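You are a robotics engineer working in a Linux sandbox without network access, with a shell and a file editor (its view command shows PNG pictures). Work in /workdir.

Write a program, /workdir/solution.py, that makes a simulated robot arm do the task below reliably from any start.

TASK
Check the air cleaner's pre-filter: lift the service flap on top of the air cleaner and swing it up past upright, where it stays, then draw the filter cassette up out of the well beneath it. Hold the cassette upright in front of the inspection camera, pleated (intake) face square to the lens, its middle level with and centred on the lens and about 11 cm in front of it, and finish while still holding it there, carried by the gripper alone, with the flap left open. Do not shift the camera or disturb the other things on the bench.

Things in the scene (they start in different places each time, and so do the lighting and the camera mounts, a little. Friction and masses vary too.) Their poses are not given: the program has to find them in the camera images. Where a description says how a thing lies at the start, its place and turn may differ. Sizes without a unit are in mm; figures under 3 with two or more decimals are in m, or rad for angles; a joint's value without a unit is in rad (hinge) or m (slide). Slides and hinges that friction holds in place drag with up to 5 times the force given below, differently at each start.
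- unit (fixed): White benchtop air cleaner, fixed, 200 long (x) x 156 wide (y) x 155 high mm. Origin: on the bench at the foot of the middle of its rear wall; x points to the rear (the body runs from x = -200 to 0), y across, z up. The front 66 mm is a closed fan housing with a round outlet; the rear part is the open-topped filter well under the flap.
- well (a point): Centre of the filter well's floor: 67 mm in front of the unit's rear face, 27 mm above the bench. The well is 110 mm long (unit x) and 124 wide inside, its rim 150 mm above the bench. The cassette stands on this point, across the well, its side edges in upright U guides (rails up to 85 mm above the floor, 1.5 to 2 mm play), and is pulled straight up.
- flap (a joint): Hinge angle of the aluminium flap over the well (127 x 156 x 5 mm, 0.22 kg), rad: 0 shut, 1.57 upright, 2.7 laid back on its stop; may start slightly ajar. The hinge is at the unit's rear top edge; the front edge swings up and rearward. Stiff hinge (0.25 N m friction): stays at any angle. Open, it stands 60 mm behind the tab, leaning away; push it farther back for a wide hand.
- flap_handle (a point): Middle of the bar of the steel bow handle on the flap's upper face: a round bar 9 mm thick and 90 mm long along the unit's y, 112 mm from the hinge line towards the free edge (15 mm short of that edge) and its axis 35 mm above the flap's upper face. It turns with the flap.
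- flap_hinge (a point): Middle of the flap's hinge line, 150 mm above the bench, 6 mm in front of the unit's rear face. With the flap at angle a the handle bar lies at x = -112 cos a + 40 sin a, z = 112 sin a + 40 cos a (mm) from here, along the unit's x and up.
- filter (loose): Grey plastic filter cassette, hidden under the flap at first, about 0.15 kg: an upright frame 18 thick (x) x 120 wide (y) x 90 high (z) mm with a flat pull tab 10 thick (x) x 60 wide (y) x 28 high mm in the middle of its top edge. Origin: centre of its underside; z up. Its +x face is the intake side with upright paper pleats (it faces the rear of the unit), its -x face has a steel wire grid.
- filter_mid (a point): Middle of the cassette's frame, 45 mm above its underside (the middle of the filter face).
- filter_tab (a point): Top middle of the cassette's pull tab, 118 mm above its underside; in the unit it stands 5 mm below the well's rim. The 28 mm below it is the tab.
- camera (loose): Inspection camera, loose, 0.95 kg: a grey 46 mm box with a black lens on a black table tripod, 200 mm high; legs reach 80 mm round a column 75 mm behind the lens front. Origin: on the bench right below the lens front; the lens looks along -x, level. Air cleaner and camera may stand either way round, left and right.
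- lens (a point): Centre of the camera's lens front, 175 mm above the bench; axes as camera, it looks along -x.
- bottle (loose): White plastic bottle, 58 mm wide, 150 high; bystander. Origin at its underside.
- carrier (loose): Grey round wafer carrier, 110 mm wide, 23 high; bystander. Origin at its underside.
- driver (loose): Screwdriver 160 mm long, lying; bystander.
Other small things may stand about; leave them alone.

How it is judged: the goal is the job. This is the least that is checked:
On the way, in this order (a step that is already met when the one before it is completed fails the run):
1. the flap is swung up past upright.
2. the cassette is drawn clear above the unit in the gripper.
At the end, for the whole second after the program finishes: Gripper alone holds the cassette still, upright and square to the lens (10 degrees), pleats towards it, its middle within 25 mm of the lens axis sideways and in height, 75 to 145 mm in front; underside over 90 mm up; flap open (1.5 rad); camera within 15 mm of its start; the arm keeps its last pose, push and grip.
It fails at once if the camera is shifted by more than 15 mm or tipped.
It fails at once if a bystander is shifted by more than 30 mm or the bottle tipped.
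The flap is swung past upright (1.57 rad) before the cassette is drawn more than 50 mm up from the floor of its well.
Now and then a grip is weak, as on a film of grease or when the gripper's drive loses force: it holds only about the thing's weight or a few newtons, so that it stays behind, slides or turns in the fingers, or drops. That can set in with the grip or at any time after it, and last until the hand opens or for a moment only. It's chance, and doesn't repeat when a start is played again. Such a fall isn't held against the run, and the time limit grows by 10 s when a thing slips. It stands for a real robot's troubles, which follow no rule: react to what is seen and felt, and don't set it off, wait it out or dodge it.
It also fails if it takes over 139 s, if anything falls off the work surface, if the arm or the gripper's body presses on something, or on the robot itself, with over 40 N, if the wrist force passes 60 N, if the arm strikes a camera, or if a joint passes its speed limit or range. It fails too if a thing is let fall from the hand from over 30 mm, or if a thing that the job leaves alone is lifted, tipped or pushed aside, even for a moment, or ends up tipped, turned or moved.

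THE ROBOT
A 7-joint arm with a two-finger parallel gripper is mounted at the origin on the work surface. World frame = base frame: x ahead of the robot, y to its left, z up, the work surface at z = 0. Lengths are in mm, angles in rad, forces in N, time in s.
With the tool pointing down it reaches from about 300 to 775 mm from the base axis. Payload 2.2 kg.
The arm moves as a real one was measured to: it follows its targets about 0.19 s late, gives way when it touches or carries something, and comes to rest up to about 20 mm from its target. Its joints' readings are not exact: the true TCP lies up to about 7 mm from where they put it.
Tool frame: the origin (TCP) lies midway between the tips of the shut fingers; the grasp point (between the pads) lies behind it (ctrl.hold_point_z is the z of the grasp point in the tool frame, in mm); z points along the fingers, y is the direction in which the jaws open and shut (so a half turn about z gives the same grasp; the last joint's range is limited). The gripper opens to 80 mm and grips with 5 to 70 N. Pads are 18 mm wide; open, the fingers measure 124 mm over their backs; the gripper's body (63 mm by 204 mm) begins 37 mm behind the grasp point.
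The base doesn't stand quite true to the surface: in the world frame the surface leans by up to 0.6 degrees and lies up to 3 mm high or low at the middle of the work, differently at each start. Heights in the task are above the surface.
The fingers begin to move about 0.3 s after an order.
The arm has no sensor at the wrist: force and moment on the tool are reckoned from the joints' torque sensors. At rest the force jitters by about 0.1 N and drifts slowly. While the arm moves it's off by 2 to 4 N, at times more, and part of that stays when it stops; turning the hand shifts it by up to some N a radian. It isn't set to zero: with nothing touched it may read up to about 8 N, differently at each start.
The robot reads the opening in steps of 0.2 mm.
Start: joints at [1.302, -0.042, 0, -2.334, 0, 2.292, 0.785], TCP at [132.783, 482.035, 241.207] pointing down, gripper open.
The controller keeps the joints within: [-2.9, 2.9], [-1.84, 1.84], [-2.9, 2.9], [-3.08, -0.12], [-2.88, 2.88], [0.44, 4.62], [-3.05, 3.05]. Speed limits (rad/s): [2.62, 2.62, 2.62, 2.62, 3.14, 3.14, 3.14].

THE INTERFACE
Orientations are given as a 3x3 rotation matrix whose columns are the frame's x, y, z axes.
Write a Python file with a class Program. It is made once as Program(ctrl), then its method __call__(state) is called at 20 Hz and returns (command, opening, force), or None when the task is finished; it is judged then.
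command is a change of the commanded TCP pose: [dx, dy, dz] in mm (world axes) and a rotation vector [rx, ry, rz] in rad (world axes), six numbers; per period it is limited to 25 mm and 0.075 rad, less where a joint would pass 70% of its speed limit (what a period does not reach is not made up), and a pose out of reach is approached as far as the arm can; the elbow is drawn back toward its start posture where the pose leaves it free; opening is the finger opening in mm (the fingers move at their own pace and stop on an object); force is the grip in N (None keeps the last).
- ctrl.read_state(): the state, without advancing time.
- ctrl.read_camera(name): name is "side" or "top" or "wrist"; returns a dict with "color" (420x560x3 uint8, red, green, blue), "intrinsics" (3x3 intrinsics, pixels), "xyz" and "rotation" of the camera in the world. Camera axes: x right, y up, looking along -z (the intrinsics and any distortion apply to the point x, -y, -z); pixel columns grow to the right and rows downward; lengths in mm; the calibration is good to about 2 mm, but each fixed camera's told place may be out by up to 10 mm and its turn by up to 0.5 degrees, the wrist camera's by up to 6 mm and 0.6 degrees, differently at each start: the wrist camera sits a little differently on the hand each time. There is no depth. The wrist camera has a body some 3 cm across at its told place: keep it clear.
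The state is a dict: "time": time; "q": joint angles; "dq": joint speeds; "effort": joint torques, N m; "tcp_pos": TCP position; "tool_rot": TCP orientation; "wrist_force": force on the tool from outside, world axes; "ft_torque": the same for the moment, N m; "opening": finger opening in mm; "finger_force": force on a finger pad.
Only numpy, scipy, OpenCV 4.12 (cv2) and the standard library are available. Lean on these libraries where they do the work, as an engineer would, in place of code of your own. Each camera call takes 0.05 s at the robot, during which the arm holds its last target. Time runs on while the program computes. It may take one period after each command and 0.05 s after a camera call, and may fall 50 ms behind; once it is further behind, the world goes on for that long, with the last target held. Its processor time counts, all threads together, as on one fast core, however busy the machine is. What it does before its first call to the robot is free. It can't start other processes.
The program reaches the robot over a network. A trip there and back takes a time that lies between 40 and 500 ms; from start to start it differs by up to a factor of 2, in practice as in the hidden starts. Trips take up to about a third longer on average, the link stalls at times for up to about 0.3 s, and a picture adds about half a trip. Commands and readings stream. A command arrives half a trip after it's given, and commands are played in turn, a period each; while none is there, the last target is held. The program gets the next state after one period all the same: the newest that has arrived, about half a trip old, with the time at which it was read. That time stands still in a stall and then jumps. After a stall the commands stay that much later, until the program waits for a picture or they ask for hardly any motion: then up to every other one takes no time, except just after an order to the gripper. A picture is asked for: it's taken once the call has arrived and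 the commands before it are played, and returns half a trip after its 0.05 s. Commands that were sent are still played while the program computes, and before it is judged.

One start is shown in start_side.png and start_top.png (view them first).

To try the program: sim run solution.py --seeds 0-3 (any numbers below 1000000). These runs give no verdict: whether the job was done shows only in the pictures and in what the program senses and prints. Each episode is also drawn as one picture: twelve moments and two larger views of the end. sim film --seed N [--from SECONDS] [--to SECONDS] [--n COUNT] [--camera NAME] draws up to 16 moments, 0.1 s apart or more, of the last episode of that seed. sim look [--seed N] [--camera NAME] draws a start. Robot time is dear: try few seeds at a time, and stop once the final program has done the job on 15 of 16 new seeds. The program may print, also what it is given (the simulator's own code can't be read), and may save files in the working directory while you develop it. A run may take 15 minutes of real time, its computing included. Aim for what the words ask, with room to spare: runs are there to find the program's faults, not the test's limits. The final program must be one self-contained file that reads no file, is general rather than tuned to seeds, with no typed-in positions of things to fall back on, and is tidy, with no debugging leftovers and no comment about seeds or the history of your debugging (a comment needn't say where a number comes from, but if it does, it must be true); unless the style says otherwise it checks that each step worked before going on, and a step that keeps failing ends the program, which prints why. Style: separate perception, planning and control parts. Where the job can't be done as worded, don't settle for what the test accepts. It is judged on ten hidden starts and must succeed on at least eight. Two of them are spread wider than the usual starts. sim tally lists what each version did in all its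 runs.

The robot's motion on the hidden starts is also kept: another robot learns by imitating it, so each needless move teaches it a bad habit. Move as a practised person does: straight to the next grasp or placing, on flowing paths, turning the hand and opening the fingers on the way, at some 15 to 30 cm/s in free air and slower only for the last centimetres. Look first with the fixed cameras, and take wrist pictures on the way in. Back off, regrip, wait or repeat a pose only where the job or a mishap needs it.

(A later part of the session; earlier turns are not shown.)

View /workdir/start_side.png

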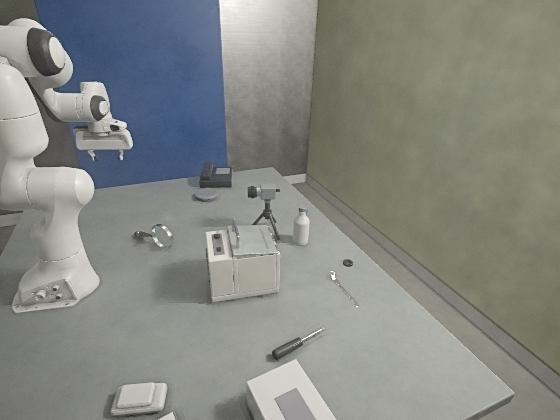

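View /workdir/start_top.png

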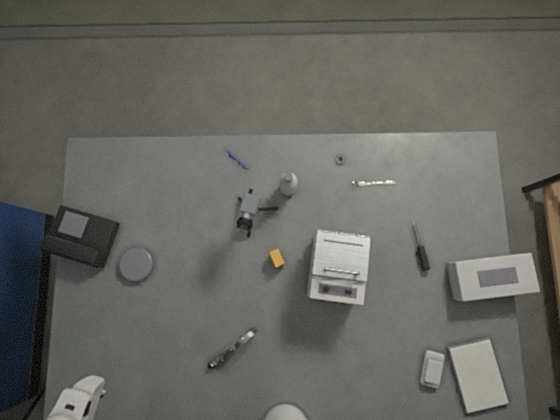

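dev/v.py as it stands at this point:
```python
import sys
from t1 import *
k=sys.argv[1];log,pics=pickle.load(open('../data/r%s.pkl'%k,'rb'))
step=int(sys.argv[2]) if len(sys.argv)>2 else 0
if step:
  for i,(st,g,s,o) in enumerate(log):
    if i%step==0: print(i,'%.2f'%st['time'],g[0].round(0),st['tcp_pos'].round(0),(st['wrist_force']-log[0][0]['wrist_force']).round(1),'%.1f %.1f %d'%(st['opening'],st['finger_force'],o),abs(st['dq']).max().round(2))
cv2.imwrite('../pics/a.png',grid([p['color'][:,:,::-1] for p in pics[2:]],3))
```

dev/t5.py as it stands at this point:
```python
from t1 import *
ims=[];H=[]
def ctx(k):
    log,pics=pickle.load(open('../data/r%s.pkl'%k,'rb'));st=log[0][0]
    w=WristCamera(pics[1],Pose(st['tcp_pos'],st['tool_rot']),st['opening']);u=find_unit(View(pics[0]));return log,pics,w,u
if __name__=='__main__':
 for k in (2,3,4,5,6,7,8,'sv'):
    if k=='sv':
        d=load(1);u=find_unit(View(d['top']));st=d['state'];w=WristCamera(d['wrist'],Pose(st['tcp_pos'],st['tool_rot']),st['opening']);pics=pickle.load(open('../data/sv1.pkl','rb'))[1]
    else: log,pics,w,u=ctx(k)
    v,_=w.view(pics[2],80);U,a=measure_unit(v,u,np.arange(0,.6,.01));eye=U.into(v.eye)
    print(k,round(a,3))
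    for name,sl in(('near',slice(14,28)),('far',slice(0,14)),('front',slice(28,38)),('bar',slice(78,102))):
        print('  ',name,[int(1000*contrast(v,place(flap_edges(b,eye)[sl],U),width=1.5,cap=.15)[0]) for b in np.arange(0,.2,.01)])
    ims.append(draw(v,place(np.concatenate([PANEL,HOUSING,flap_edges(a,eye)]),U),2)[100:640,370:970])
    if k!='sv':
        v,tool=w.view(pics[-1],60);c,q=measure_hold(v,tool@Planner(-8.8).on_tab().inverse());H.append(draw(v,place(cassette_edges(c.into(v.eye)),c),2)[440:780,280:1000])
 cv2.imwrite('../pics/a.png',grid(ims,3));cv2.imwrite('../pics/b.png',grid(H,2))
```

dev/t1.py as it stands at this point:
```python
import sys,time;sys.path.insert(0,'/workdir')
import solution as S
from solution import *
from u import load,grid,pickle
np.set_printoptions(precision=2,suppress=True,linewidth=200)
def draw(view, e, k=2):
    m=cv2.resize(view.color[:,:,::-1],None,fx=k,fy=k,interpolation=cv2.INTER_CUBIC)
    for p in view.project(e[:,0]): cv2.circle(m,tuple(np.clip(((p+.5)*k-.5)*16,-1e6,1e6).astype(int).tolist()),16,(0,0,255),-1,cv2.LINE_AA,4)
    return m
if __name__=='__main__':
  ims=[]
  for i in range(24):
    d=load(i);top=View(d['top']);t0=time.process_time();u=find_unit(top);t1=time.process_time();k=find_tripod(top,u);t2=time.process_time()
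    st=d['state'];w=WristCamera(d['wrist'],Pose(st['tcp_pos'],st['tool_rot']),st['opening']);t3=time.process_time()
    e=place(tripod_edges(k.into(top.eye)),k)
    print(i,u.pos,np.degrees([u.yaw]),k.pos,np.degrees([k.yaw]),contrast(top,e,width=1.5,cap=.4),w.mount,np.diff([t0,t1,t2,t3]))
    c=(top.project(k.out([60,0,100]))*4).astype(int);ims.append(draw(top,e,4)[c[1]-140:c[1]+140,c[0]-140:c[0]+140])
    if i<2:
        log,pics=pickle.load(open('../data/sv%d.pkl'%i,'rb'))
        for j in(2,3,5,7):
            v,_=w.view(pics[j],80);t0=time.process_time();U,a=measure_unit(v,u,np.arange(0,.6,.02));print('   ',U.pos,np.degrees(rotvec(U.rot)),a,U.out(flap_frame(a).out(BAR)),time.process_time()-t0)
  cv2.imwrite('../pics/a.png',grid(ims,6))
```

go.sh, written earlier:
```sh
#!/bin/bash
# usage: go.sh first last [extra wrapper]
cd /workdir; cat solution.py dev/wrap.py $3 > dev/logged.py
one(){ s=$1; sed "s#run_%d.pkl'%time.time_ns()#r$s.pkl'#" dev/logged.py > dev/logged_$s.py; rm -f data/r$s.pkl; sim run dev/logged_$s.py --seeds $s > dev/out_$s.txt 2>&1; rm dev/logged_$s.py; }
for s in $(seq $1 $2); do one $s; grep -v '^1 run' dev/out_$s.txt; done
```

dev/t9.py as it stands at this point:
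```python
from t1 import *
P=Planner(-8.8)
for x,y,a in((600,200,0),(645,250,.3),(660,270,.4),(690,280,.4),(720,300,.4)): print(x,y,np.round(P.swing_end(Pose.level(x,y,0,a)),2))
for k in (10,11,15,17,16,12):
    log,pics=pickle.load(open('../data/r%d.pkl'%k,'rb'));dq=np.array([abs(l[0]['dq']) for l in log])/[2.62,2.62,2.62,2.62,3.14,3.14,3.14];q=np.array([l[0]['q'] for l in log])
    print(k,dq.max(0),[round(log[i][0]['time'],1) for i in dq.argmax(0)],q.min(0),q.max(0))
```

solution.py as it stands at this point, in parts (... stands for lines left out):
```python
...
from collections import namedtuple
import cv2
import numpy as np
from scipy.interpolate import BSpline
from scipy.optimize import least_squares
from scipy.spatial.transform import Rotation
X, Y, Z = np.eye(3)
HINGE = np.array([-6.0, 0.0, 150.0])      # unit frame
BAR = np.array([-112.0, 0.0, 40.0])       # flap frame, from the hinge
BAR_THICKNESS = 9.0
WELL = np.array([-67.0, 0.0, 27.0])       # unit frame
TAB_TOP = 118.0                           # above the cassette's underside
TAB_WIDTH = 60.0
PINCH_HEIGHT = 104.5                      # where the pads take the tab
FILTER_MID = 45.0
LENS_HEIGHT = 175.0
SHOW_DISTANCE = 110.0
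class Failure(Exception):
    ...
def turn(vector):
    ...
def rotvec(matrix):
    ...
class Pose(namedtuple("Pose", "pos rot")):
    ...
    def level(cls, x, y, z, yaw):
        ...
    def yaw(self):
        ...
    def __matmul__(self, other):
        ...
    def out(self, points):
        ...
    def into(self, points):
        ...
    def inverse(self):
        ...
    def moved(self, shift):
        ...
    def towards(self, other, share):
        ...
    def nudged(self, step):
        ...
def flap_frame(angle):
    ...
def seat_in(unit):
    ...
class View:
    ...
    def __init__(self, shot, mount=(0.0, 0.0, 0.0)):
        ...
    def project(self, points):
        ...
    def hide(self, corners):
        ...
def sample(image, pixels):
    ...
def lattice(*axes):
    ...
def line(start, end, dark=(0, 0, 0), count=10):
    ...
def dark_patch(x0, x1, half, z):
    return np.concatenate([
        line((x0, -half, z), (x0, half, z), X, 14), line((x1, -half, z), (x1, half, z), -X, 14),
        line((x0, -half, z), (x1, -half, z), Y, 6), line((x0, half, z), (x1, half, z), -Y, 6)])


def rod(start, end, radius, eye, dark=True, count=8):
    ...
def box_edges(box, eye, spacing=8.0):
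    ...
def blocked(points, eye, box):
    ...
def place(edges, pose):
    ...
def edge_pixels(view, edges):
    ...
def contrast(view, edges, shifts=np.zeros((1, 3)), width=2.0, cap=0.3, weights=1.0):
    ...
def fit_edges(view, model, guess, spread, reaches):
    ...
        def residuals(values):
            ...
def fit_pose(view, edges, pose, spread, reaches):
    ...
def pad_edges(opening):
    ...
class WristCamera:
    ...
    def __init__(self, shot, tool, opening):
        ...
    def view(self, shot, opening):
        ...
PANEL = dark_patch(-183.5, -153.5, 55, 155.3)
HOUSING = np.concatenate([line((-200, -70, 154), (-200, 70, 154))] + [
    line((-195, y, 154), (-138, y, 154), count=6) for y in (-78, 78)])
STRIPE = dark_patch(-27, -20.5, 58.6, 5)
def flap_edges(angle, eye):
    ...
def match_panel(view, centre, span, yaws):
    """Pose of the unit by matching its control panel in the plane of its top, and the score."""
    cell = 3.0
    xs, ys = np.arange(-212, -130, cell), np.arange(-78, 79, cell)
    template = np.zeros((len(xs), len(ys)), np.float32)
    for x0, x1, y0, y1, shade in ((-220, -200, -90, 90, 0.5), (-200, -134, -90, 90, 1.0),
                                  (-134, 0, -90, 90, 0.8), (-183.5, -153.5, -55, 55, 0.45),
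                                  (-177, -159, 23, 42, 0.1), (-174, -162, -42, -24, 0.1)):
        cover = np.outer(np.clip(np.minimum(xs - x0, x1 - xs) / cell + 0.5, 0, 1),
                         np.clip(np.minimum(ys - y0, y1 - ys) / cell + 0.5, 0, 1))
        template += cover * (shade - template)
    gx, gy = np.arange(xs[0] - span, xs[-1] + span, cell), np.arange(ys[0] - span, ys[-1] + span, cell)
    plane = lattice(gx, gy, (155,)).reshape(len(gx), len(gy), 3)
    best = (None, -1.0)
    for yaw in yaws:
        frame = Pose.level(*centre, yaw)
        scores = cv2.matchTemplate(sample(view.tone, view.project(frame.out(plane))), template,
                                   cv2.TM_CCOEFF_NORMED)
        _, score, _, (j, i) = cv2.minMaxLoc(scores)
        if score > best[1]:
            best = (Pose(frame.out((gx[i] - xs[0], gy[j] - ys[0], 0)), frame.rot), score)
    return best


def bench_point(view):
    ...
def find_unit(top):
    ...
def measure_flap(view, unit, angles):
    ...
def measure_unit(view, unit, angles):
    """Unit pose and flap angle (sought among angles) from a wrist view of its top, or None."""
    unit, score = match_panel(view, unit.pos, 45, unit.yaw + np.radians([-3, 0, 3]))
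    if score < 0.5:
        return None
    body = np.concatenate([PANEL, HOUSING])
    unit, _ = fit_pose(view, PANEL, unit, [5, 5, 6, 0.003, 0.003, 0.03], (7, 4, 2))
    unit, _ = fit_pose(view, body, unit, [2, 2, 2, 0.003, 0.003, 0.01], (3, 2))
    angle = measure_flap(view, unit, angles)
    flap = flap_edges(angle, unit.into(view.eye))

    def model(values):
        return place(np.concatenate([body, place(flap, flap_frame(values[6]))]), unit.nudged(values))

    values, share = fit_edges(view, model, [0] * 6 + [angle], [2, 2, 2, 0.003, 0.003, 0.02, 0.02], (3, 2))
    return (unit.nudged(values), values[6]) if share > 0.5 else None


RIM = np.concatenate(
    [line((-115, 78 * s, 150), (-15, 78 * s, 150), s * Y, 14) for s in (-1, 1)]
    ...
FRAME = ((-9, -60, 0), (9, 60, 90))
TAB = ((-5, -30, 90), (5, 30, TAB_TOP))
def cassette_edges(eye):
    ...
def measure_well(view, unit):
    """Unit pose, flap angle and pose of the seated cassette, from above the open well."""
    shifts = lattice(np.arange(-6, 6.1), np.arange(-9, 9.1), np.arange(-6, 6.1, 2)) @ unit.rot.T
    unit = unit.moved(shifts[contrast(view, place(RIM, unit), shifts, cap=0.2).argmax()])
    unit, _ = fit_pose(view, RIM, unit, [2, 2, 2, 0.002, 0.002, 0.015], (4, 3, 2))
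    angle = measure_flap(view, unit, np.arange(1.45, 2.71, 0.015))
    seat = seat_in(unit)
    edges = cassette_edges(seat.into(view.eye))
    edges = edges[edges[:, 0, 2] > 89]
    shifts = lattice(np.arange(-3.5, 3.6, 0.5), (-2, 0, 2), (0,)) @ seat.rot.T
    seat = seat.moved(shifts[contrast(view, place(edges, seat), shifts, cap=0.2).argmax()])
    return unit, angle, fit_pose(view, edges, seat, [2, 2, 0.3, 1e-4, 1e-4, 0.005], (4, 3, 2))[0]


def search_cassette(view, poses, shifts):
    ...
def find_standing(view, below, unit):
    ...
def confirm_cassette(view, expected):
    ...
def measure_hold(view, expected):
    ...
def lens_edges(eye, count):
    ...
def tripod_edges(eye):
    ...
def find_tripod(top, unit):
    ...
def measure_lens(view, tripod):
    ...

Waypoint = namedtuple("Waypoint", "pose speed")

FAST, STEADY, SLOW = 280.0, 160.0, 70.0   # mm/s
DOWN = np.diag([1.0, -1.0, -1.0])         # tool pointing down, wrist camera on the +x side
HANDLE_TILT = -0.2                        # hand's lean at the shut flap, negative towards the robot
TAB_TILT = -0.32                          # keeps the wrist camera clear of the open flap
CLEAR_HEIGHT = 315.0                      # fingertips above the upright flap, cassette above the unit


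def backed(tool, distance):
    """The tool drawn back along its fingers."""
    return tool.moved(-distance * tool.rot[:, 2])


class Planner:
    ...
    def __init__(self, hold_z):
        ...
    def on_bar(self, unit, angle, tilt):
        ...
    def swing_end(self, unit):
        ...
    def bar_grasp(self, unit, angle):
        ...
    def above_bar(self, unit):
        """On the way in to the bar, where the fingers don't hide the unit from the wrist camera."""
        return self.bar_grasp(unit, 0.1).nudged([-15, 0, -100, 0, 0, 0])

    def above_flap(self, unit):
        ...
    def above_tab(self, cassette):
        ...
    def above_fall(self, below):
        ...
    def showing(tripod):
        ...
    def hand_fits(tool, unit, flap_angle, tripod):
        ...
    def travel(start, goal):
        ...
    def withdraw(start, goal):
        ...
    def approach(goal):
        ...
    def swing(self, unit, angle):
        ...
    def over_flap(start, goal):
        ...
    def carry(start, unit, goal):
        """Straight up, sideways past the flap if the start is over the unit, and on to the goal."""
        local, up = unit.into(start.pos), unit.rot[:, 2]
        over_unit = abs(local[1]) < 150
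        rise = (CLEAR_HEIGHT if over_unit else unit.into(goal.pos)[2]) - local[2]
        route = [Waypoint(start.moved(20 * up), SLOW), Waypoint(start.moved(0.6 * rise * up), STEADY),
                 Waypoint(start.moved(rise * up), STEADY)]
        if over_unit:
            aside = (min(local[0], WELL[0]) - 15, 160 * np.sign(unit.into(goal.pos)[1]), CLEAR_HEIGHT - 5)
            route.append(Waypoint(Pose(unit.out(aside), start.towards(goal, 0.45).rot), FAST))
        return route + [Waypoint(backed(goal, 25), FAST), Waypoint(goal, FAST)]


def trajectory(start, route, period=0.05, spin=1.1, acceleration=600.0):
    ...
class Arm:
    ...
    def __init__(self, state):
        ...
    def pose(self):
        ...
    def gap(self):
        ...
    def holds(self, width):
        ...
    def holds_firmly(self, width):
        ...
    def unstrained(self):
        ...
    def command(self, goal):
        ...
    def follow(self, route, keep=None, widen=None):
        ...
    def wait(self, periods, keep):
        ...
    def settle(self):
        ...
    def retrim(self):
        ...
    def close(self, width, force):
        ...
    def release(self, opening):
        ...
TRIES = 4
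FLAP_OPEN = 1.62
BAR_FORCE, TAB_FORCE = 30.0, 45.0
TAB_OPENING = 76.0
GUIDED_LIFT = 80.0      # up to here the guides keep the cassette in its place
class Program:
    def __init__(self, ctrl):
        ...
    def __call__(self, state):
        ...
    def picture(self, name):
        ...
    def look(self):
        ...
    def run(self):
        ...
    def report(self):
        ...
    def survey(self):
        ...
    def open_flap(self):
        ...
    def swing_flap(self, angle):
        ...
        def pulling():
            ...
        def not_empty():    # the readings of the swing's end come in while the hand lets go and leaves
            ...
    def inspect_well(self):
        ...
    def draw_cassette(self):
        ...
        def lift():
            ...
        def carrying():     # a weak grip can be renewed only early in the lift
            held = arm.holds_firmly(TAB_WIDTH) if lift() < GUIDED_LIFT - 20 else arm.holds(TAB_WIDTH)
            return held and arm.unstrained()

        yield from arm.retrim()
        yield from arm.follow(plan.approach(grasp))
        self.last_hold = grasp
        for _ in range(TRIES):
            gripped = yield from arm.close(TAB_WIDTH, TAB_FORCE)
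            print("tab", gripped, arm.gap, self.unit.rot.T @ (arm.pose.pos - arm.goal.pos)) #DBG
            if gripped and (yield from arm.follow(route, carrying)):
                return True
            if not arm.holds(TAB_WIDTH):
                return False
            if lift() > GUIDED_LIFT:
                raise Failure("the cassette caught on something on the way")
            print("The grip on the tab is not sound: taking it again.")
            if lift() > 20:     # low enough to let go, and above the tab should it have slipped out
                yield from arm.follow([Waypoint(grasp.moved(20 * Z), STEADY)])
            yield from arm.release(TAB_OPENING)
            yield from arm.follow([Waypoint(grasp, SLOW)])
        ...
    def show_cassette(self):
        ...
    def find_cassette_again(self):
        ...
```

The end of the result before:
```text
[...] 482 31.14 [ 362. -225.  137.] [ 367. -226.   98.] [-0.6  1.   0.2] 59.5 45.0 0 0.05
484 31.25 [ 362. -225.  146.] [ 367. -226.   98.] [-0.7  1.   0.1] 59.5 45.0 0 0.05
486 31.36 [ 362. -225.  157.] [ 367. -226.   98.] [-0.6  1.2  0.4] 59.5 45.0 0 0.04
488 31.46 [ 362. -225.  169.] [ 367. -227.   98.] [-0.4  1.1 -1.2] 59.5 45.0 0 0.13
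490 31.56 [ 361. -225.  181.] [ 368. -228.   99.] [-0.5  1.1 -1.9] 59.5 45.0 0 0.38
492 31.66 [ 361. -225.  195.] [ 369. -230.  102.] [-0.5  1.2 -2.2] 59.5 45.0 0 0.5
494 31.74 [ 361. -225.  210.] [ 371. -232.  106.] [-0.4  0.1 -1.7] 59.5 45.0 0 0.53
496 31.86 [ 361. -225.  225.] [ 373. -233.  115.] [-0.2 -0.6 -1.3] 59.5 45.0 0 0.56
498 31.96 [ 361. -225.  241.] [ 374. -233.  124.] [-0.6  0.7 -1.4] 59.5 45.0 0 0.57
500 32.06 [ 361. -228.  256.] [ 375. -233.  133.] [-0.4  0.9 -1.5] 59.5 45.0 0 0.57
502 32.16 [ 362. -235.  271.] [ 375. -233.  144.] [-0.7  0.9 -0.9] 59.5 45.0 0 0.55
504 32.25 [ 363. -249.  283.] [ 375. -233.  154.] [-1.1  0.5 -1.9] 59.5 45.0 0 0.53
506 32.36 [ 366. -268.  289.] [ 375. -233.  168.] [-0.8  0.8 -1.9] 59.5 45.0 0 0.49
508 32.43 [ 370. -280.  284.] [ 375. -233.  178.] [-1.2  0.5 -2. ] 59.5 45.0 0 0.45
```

```bash
cd /workdir; python3 - <<'E'
s=open('solution.py').read()
def rep(a,b):
    global s
    assert a in s,a
    s=s.replace(a,b)
rep('''        route = [Waypoint(start.moved(20 * up), SLOW), Waypoint(start.moved(0.6 * rise * up), STEADY),
                 Waypoint(start.moved(rise * up), STEADY)]
''','''        plumb = start.moved(-RISE_DRIFT * start.pos * (1, 1, 0) / np.hypot(*start.pos[:2]))
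        route = [Waypoint(plumb.moved(20 * up), SLOW), Waypoint(plumb.moved(0.6 * rise * up), STEADY),
                 Waypoint(plumb.moved(rise * up), STEADY)]
''')
rep('''cassette above the unit
''','''cassette above the unit
RISE_DRIFT = 7.0                          # the arm strays outwards by this when it turns from sinking to rising
''')
rep("            yield from arm.follow([Waypoint(grasp, SLOW)])","            yield from arm.follow([Waypoint(backed(grasp, 40), STEADY), Waypoint(grasp, SLOW)])")
open('solution.py','w').write(s)
E
cd dev; ./go.sh 30 31; for k in 30 31; do python3 v.py $k 4 | awk '$(NF-1)==0 && $(NF-3)>55' | head -22; echo; done
```

```text
seed 30: ran (22.64 s, 0.45 s of it while the program computed)
  peaks (forces smoothed over 0.04 s; joint_speed as a share of its limit): {'wrist_N': 9.87, 'joint_speed': 0.53}
  printed:
    unit [601.58 193.95   0.14] [-0.   -0.    0.05] 0.03953458965595802 0.75
    bar True 8.398 [-2.87 -0.79 -0.69]
    well [600.39 198.13   1.01] 1.899999999999997 [-67.24   0.58  27.02]
    tab True 59.773999999999994 [-0.04 -2.12  2.21]
    Done: flap at 1.90 rad; cassette 113 mm before the lens, 2 mm aside, -2 mm up, 0.2 degrees off square, held with 45 N.
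       grip 7.16 firm gap 8.4 f 30.0 z 185
       grip 14.30 none gap 76.1 f 0.1 z 125
       grip 14.57 firm gap 59.8 f 38.2 z 126
seed 30 drawn, picture: /workdir/pics/film_60_30.png
seed 31: ran (26.79 s, 0.31 s of it while the program computed)
  peaks (forces smoothed over 0.04 s; joint_speed as a share of its limit): {'wrist_N': 17.48, 'joint_speed': 0.46}
  printed:
    unit [ 625.22 -233.07    0.11] [-0.   -0.   -0.03] 0.08131789552646307 0.8055333333333333
    bar True 8.398 [-5.26 -1.71 -2.21]
    well [ 623.01 -242.93    2.58] 1.8549999999999973 [-66.3   -1.51  27.1 ]
    tab True 59.773999999999994 [-0.69  1.81  2.32]
    The grip on the tab is not sound: taking it again.
    tab True 59.526999999999994 [1.95 2.91 3.59]
    Done: flap at 1.85 rad; cassette 113 mm before the lens, -5 mm aside, -4 mm up, 0.4 degrees off square, held with 45 N.
       grip 8.46 firm gap 8.4 f 29.9 z 188
       grip 15.91 none gap 71.9 f 0.0 z 127
       grip 16.04 firm gap 59.8 f 41.4 z 128
       grip 16.26 weak gap 59.8 f 19.6 z 128
       grip 16.41 - gap 60.0 f 10.9 z 128
       grip 18.96 none gap 73.9 f 0.0 z 129
       grip 19.16 firm gap 59.5 f 45.0 z 129
seed 31 drawn, picture: /workdir/pics/film_61_31.png
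200 13.54 [535. 195. 124.] [510. 191. 189.] [-0.4 -0.2  0.9] 76.1 0.0 0 0.24
204 13.77 [535. 195. 124.] [518. 192. 166.] [-0.2  0.5 -0. ] 76.1 0.0 0 0.44
208 13.98 [535. 195. 124.] [528. 191. 139.] [-0.6  0.9 -0. ] 76.1 0.0 0 0.31
212 14.18 [535. 195. 124.] [533. 192. 127.] [-0.2  0.4  0.1] 76.1 0.0 0 0.12
216 14.36 [535. 195. 124.] [535. 193. 125.] [-0.3 -0.1  0. ] 76.1 0.0 0 0.05
220 14.57 [535. 195. 125.] [535. 193. 126.] [-0.1 -0.3  0.1] 59.8 38.2 0 0.04
224 14.78 [532. 194. 137.] [535. 193. 126.] [-0.2  0.5  0.1] 59.5 45.0 0 0.04
228 14.96 [530. 193. 152.] [535. 193. 126.] [-0.2  0.5  0.1] 59.5 45.0 0 0.03
232 15.18 [529. 193. 169.] [535. 194. 126.] [-0.3  0.5  0.1] 59.5 45.0 0 0.03
236 15.36 [528. 193. 190.] [536. 194. 126.] [-0.2  0.  -1.1] 59.5 45.0 0 0.03
240 15.55 [528. 193. 214.] [536. 194. 128.] [-0.5 -0.1 -2.6] 59.5 45.0 0 0.06
244 15.76 [528. 193. 243.] [536. 195. 137.] [-2.9  0.7 -3.5] 59.5 45.0 0 0.17
248 15.96 [528. 193. 274.] [536. 195. 154.] [-2.7  0.7 -4.1] 59.5 45.0 0 0.24
252 16.18 [528. 180. 302.] [536. 194. 179.] [-1.5  0.  -3.1] 59.5 45.0 0 0.28
256 16.34 [527. 146. 312.] [536. 194. 200.] [-1.1  0.6 -3.3] 59.5 45.0 0 0.31
260 16.58 [527. 105. 313.] [536. 194. 237.] [-0.6  0.5 -3.1] 59.5 45.0 0 0.38
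264 16.76 [523.  57. 311.] [537. 194. 265.] [-0.1  1.  -2. ] 59.5 45.0 0 0.4
268 16.96 [515.   6. 309.] [536. 184. 293.] [ 0.5  2.7 -1.8] 59.5 45.0 0 0.26
272 17.17 [504. -47. 306.] [541. 149. 308.] [ 0.4  1.7 -1.2] 59.5 45.0 0 0.23
276 17.37 [ 491. -100.  303.] [542. 104. 308.] [ 0.4  1.4 -2.1] 59.5 45.0 0 0.26
280 17.57 [ 478. -154.  297.] [537.  52. 305.] [ 1.   1.7 -1.9] 59.5 45.0 0 0.3
284 17.77 [ 471. -192.  286.] [528.  -1. 303.] [ 0.1  1.3 -1.4] 59.5 45.0 0 0.36

92 7.27 [ 512. -230.  190.] [ 502. -238.  274.] [-0.  -0.1  1.5] 65.9 0.0 0 0.43
228 15.07 [ 559. -242.  126.] [ 538. -236.  190.] [-0.7 -1.4  0.3] 76.1 0.0 0 0.18
232 15.30 [ 559. -242.  126.] [ 544. -239.  162.] [-0.3 -1.6  0.9] 76.1 0.0 0 0.41
236 15.50 [ 559. -242.  126.] [ 552. -239.  137.] [-1.2 -1.5 -0.1] 76.1 0.0 0 0.26
240 15.62 [ 559. -242.  126.] [ 555. -239.  130.] [-1.4 -1.1 -0.3] 76.1 0.0 0 0.15
244 15.91 [ 559. -242.  126.] [ 558. -240.  127.] [-1.6 -1.8 -0.6] 71.9 0.0 0 0.06
248 16.09 [ 558. -242.  129.] [ 559. -240.  128.] [-1.2 -2.1 -1.2] 59.5 45.0 0 0.04
252 16.31 [ 556. -241.  140.] [ 559. -240.  128.] [-1.  -2.  -1.3] 60.0 11.7 0 0.05
288 18.08 [ 559. -242.  126.] [ 562. -242.  137.] [-2.  -2.4 -1.4] 76.1 0.0 0 0.02
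292 18.31 [ 559. -242.  126.] [ 562. -242.  137.] [-2.1 -2.  -1.7] 76.1 0.0 0 0.03
296 18.48 [ 559. -242.  126.] [ 562. -244.  140.] [-1.6 -2.1 -0.7] 76.1 0.0 0 0.04
300 18.70 [ 559. -242.  126.] [ 561. -242.  134.] [-1.6 -2.  -0. ] 76.1 0.0 0 0.08
304 18.91 [ 559. -242.  126.] [ 561. -241.  129.] [-3.  -0.8  1.7] 76.1 0.6 0 0.03
308 19.11 [ 559. -242.  126.] [ 561. -241.  129.] [-6.3 10.9  6.6] 60.3 7.9 0 0.12
312 19.31 [ 557. -241.  135.] [ 561. -240.  129.] [-3.3 -1.6  1. ] 59.5 45.0 0 0.03
316 19.51 [ 555. -240.  150.] [ 561. -240.  129.] [-3.7 -1.4  1.2] 59.5 45.0 0 0.02
320 19.69 [ 553. -239.  167.] [ 561. -240.  129.] [-3.8 -1.4  1.1] 59.5 45.0 0 0.02
324 19.91 [ 553. -239.  187.] [ 561. -240.  129.] [-3.5 -1.5  0.3] 59.5 45.0 0 0.02
328 20.05 [ 553. -239.  211.] [ 561. -240.  129.] [-3.2 -1.6 -1.3] 59.5 44.9 0 0.03
332 20.29 [ 553. -239.  239.] [ 561. -240.  133.] [-5.4 -0.9 -3.1] 59.5 44.9 0 0.09
336 20.43 [ 553. -239.  270.] [ 561. -240.  142.] [-4.8 -0.4 -3.5] 59.5 44.9 0 0.19
340 20.71 [ 552. -230.  300.] [ 562. -240.  171.] [-4.1 -1.4 -2.9] 59.5 45.0 0 0.25
```

```bash
cd /workdir/dev; cat > t11.py <<'E'
from t5 import *
log,pics,w,u=ctx(31);v,_=w.view(pics[2],80);print(w.mount,u.pos)
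m,sc=match_panel(v,u.pos,45,u.yaw+np.radians([-3,0,3]));print(m.pos,sc)
U,a=measure_unit(v,u,np.arange(0,.45,.01));print(U.pos,a)
A=draw(v,place(np.concatenate([PANEL,HOUSING,place(flap_edges(a,U.into(v.eye)),flap_frame(a))]),U))
v,_=w.view(pics[3],76);U,a,c=measure_well(v,U)
B=draw(v,np.concatenate([place(RIM,U),place(cassette_edges(c.into(v.eye)),c)]))
cv2.imwrite('../pics/a.png',grid([A,B],1))
E
python3 t11.py
```

View /workdir/pics/a.png

```text
[-3.27 -4.2   0.17] [ 629.6  -236.21   -0.  ]
[ 623.66 -233.09   -0.  ] 0.6216305494308472
[ 625.25 -232.8     0.16] 0.0804382357830034
```

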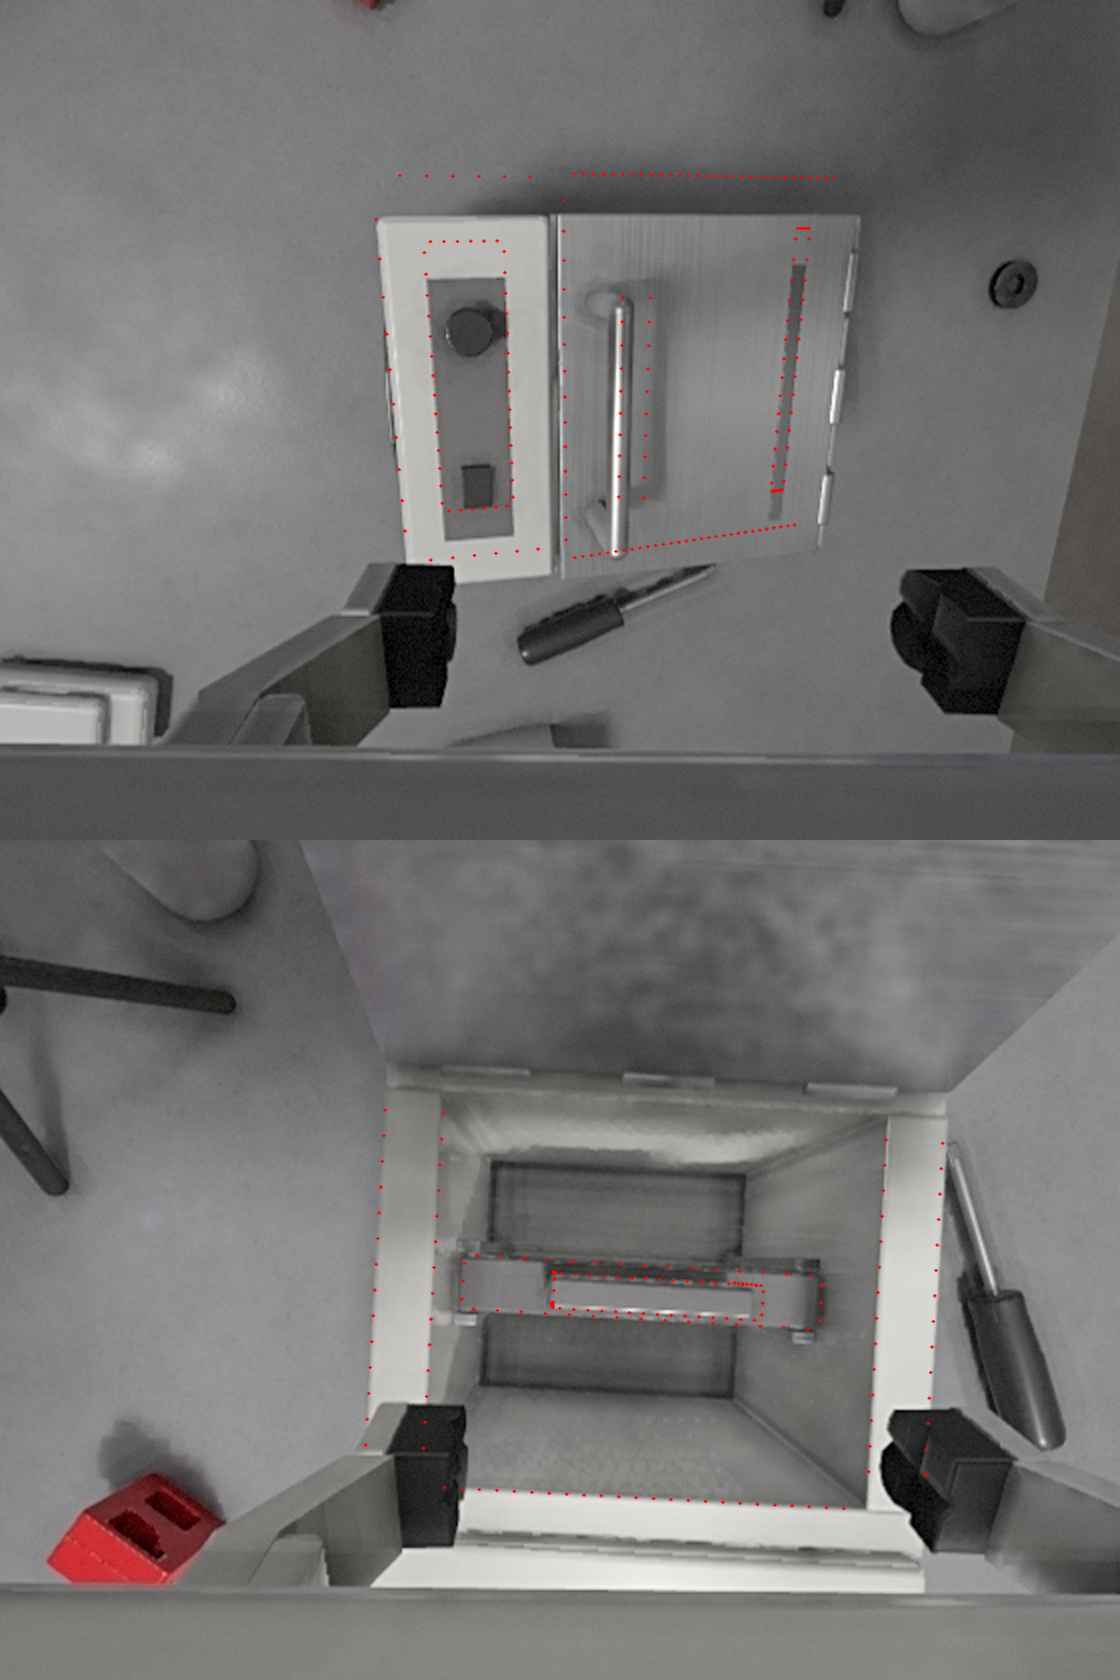

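```bash
cd /workdir; python3 - <<'E'
s=open('solution.py').read()
def rep(a,b):
    global s
    assert a in s,a
    s=s.replace(a,b)
rep('''    best = (None, -1.0)
    for yaw in yaws:''','''    tone = np.where(view.clear > 0, view.tone, np.median(view.tone))
    best = (None, -1.0)
    for yaw in yaws:''')
rep("sample(view.tone, view.project(frame.out(plane)))","sample(tone, view.project(frame.out(plane)))")
rep('''    unit, _ = fit_pose(view, PANEL, unit, [5, 5, 6, 0.003, 0.003, 0.03], (7, 4, 2))
    unit, _ = fit_pose(view, body, unit, [2, 2, 2, 0.003, 0.003, 0.01], (3, 2))
''','''    unit, _ = fit_pose(view, PANEL, unit, [5, 5, 6, 0.003, 0.003, 0.03], (5, 3))
    shifts = lattice(np.arange(-3, 3.1, 1.5), np.arange(-24, 25, 1.5), np.arange(-12, 13, 3)) @ unit.rot.T
    unit = unit.moved(shifts[contrast(view, place(body, unit), shifts).argmax()])
    unit, _ = fit_pose(view, PANEL, unit, [5, 5, 6, 0.003, 0.003, 0.03], (5, 3, 2))
    unit, share = fit_pose(view, body, unit, [2, 2, 2, 0.003, 0.003, 0.01], (3, 2))
    print("body", round(share, 2), round(score, 2), end=" ") #DBG
    if share < 0.7:
        return None
''')
rep('''        line((x0, -half, z), (x1, -half, z), Y, 6), line((x0, half, z), (x1, half, z), -Y, 6)])''','''        line((x0, -half, z), (x1, -half, z), Y, 10), line((x0, half, z), (x1, half, z), -Y, 10)])''')
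rep("lattice(np.arange(-3.5, 3.6, 0.5), (-2, 0, 2), (0,))","lattice(np.arange(-3.5, 3.6, 0.5), (0,), (0,))")
rep("seat, [2, 2, 0.3, 1e-4, 1e-4, 0.005]","seat, [2, 0.1, 0.1, 1e-4, 1e-4, 0.005]")
rep("nudged([-15, 0, -100, 0, 0, 0])","nudged([-25, 0, -100, 0, 0, 0])")
rep("np.arange(-6, 6.1), np.arange(-9, 9.1), np.arange(-6, 6.1, 2)","np.arange(-7, 7.1), np.arange(-12, 12.1), np.arange(-6, 6.1, 2)")
open('solution.py','w').write(s)
E
cd dev; cat > t12.py <<'E'
from t1 import *
import glob
rng=np.random.default_rng(0)
for k in range(1,32):
    log,pics=pickle.load(open('../data/r%d.pkl'%k,'rb'));st=log[0][0];d={p['name']:p for p in pics[1::-1]}
    w=WristCamera(d['wrist'],Pose(st['tcp_pos'],st['tool_rot']),st['opening']);u=find_unit(View(d['top']));v,_=w.view(pics[2],80)
    print(k,end=' ');R=[measure_unit(v,u.nudged([*rng.uniform(-12,12,2),0,0,0,rng.uniform(-.03,.03)]),np.arange(0,.45,.01)) for _ in range(3)]
    if not all(R): print('FAIL');continue
    B=np.array([U.out(flap_frame(a).out(BAR)) for U,a in R]);U,a=R[0]
    j=4 if k in(25,29) else 3
    U2,a2,c=measure_well(w.view(pics[j],76)[0],U);print('| spread',np.ptp(B,axis=0),'a %.2f'%a,'well',U.into(U2.pos),'%.2f'%a2,U2.into(c.pos)[:2])
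E
python3 t12.py
```

```text
1 body 0.91 0.89 body 0.91 0.91 body 0.91 0.91 | spread [0.03 0.08 0.09] a 0.10 well [-0.2   4.94  1.48] 1.88 [-67.07  -0.05]
2 body 0.94 0.89 body 0.94 0.85 body 1.0 0.88 | spread [0.01 0.02 0.04] a 0.07 well [-4.33  3.41 -0.81] 1.87 [-68.08  -0.06]
3 body 0.99 0.69 body 0.99 0.7 body 0.99 0.68 | spread [0.02 0.01 0.03] a 0.06 well [0.28 5.02 0.48] 1.94 [-66.26  -0.04]
4 body 0.99 0.74 body 0.99 0.72 body 0.99 0.75 | spread [0.02 0.02 0.02] a 0.09 well [ 0.65  3.2  -0.9 ] 1.87 [-63.33  -0.01]
5 body 0.99 0.87 body 0.99 0.88 body 0.99 0.87 | spread [0.03 0.02 0.06] a 0.11 well [-1.22  5.34  0.44] 1.91 [-67.24  -0.04]
6 body 0.94 0.77 body 0.94 0.81 body 0.94 0.81 | spread [0.01 0.03 0.02] a 0.11 well [-3.84  4.87 -1.03] 1.97 [-64.28   0.04]
7 body 0.94 0.81 body 0.94 0.75 body 0.94 0.75 | spread [0.01 0.01 0.07] a 0.05 well [-2.01  5.66 -0.2 ] 1.88 [-67.79  -0.02]
8 body 0.99 0.79 body 0.99 0.81 body 0.99 0.77 | spread [0.01 0.03 0.03] a 0.01 well [-3.82  4.31 -0.69] 1.90 [-68.33  -0.03]
9 body 0.99 0.82 body 0.99 0.85 body 0.99 0.83 | spread [0.01 0.02 0.02] a 0.10 well [0.01 3.85 1.26] 1.87 [-67.49  -0.03]
10 body 1.0 0.88 body 1.0 0.87 body 1.0 0.86 | spread [0.03 0.01 0.07] a 0.09 well [-2.94  3.93  0.83] 1.91 [-67.15   0.01]
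11 body 0.94 0.79 body 0.93 0.77 body 0.93 0.78 | spread [0.01 0.03 0.05] a 0.05 well [-4.75  2.41 -1.25] 1.90 [-67.55   0.  ]
12 body 0.97 0.79 body 0.97 0.75 body 0.97 0.78 | spread [0.02 0.03 0.03] a 0.03 well [0.23 5.68 1.14] 1.94 [-67.24   0.03]
13 body 1.0 0.89 body 1.0 0.86 body 0.99 0.84 | spread [0.01 0.01 0.01] a 0.05 well [-1.79  3.89  0.46] 1.88 [-68.71  -0.04]
14 body 0.97 0.74 body 0.97 0.78 body 0.97 0.75 | spread [0.02 0.02 0.07] a 0.09 well [1.04 4.26 1.11] 1.85 [-66.66  -0.01]
15 body 1.0 0.77 body 1.0 0.77 body 1.0 0.75 | spread [0.02 0.02 0.01] a 0.11 well [-3.58  5.62 -0.35] 1.85 [-66.63   0.01]
16 body 0.97 0.75 body 0.99 0.77 body 0.97 0.78 | spread [0.02 0.01 0.02] a 0.08 well [-0.57  4.3   0.49] 1.87 [-67.84  -0.01]
17 body 0.96 0.88 body 0.99 0.9 body 0.96 0.86 | spread [0.02 0.04 0.07] a 0.11 well [-4.1   4.89 -0.01] 1.94 [-66.81   0.  ]
18 body 0.97 0.8 body 0.97 0.78 body 0.97 0.79 | spread [0.03 0.04 0.06] a 0.10 well [-1.66  5.57 -0.22] 1.91 [-66.67   0.04]
19 body 0.9 0.65 body 0.9 0.68 body 0.9 0.7 | spread [0.02 0.02 0.06] a 0.06 well [-1.57  5.42 -0.04] 1.85 [-67.28   0.  ]
20 body 0.99 0.81 body 0.99 0.79 body 0.99 0.84 | spread [0.01 0.03 0.06] a 0.00 well [-0.52  5.11  0.85] 1.91 [-68.18  -0.03]
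21 body 0.96 0.77 body 0.96 0.81 body 0.96 0.82 | spread [0.02 0.02 0.06] a 0.02 well [-4.1   2.76 -0.51] 1.87 [-66.32  -0.05]
22 body 1.0 0.84 body 1.0 0.84 body 1.0 0.85 | spread [0.01 0.03 0.03] a 0.04 well [-0.48  3.49  0.36] 1.90 [-66.46  -0.02]
23 body 0.96 0.78 body 0.94 0.74 body 0.96 0.76 | spread [0.01 0.02 0.03] a 0.04 well [-4.28  4.23 -0.66] 1.87 [-67.7   -0.01]
24 body 1.0 0.83 body 1.0 0.86 body 1.0 0.83 | spread [0.   0.02 0.06] a 0.00 well [0.48 4.43 1.04] 1.90 [-67.23  -0.05]
25 body 0.96 0.62 body 0.96 0.62 body 0.96 0.61 | spread [0.02 0.05 0.04] a 0.09 well [-2.12  4.55  0.54] 1.78 [-67.58  -0.  ]
26 body 1.0 0.75 body 1.0 0.72 body 1.0 0.74 | spread [0.02 0.02 0.01] a 0.06 well [-3.76  6.57 -0.87] 1.82 [-64.83   0.04]
27 body 0.97 0.8 body 0.97 0.79 body 0.97 0.79 | spread [0.01 0.01 0.01] a 0.10 well [-1.56  4.26  0.04] 1.85 [-67.85  -0.04]
28 body 0.96 0.86 body 0.96 0.85 body 0.96 0.89 | spread [0.   0.01 0.03] a -0.00 well [-2.62  1.25 -0.17] 1.82 [-66.95  -0.02]
29 body 0.99 0.72 body 0.94 0.74 body 1.0 0.73 | spread [0.02 0.03 0.04] a 0.09 well [-3.54  3.66 -0.43] 1.72 [-66.78  -0.06]
30 body 1.0 0.76 body 1.0 0.77 body 1.0 0.8 | spread [0.01 0.03 0.02] a 0.04 well [-1.07  4.27  0.91] 1.90 [-67.09   0.01]
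31 body 1.0 0.81 body 1.0 0.83 body 1.0 0.8 | spread [0.   0.01 0.01] a 0.01 well [-1.97  4.38 -0.16] 1.87 [-66.36   0.03]
```

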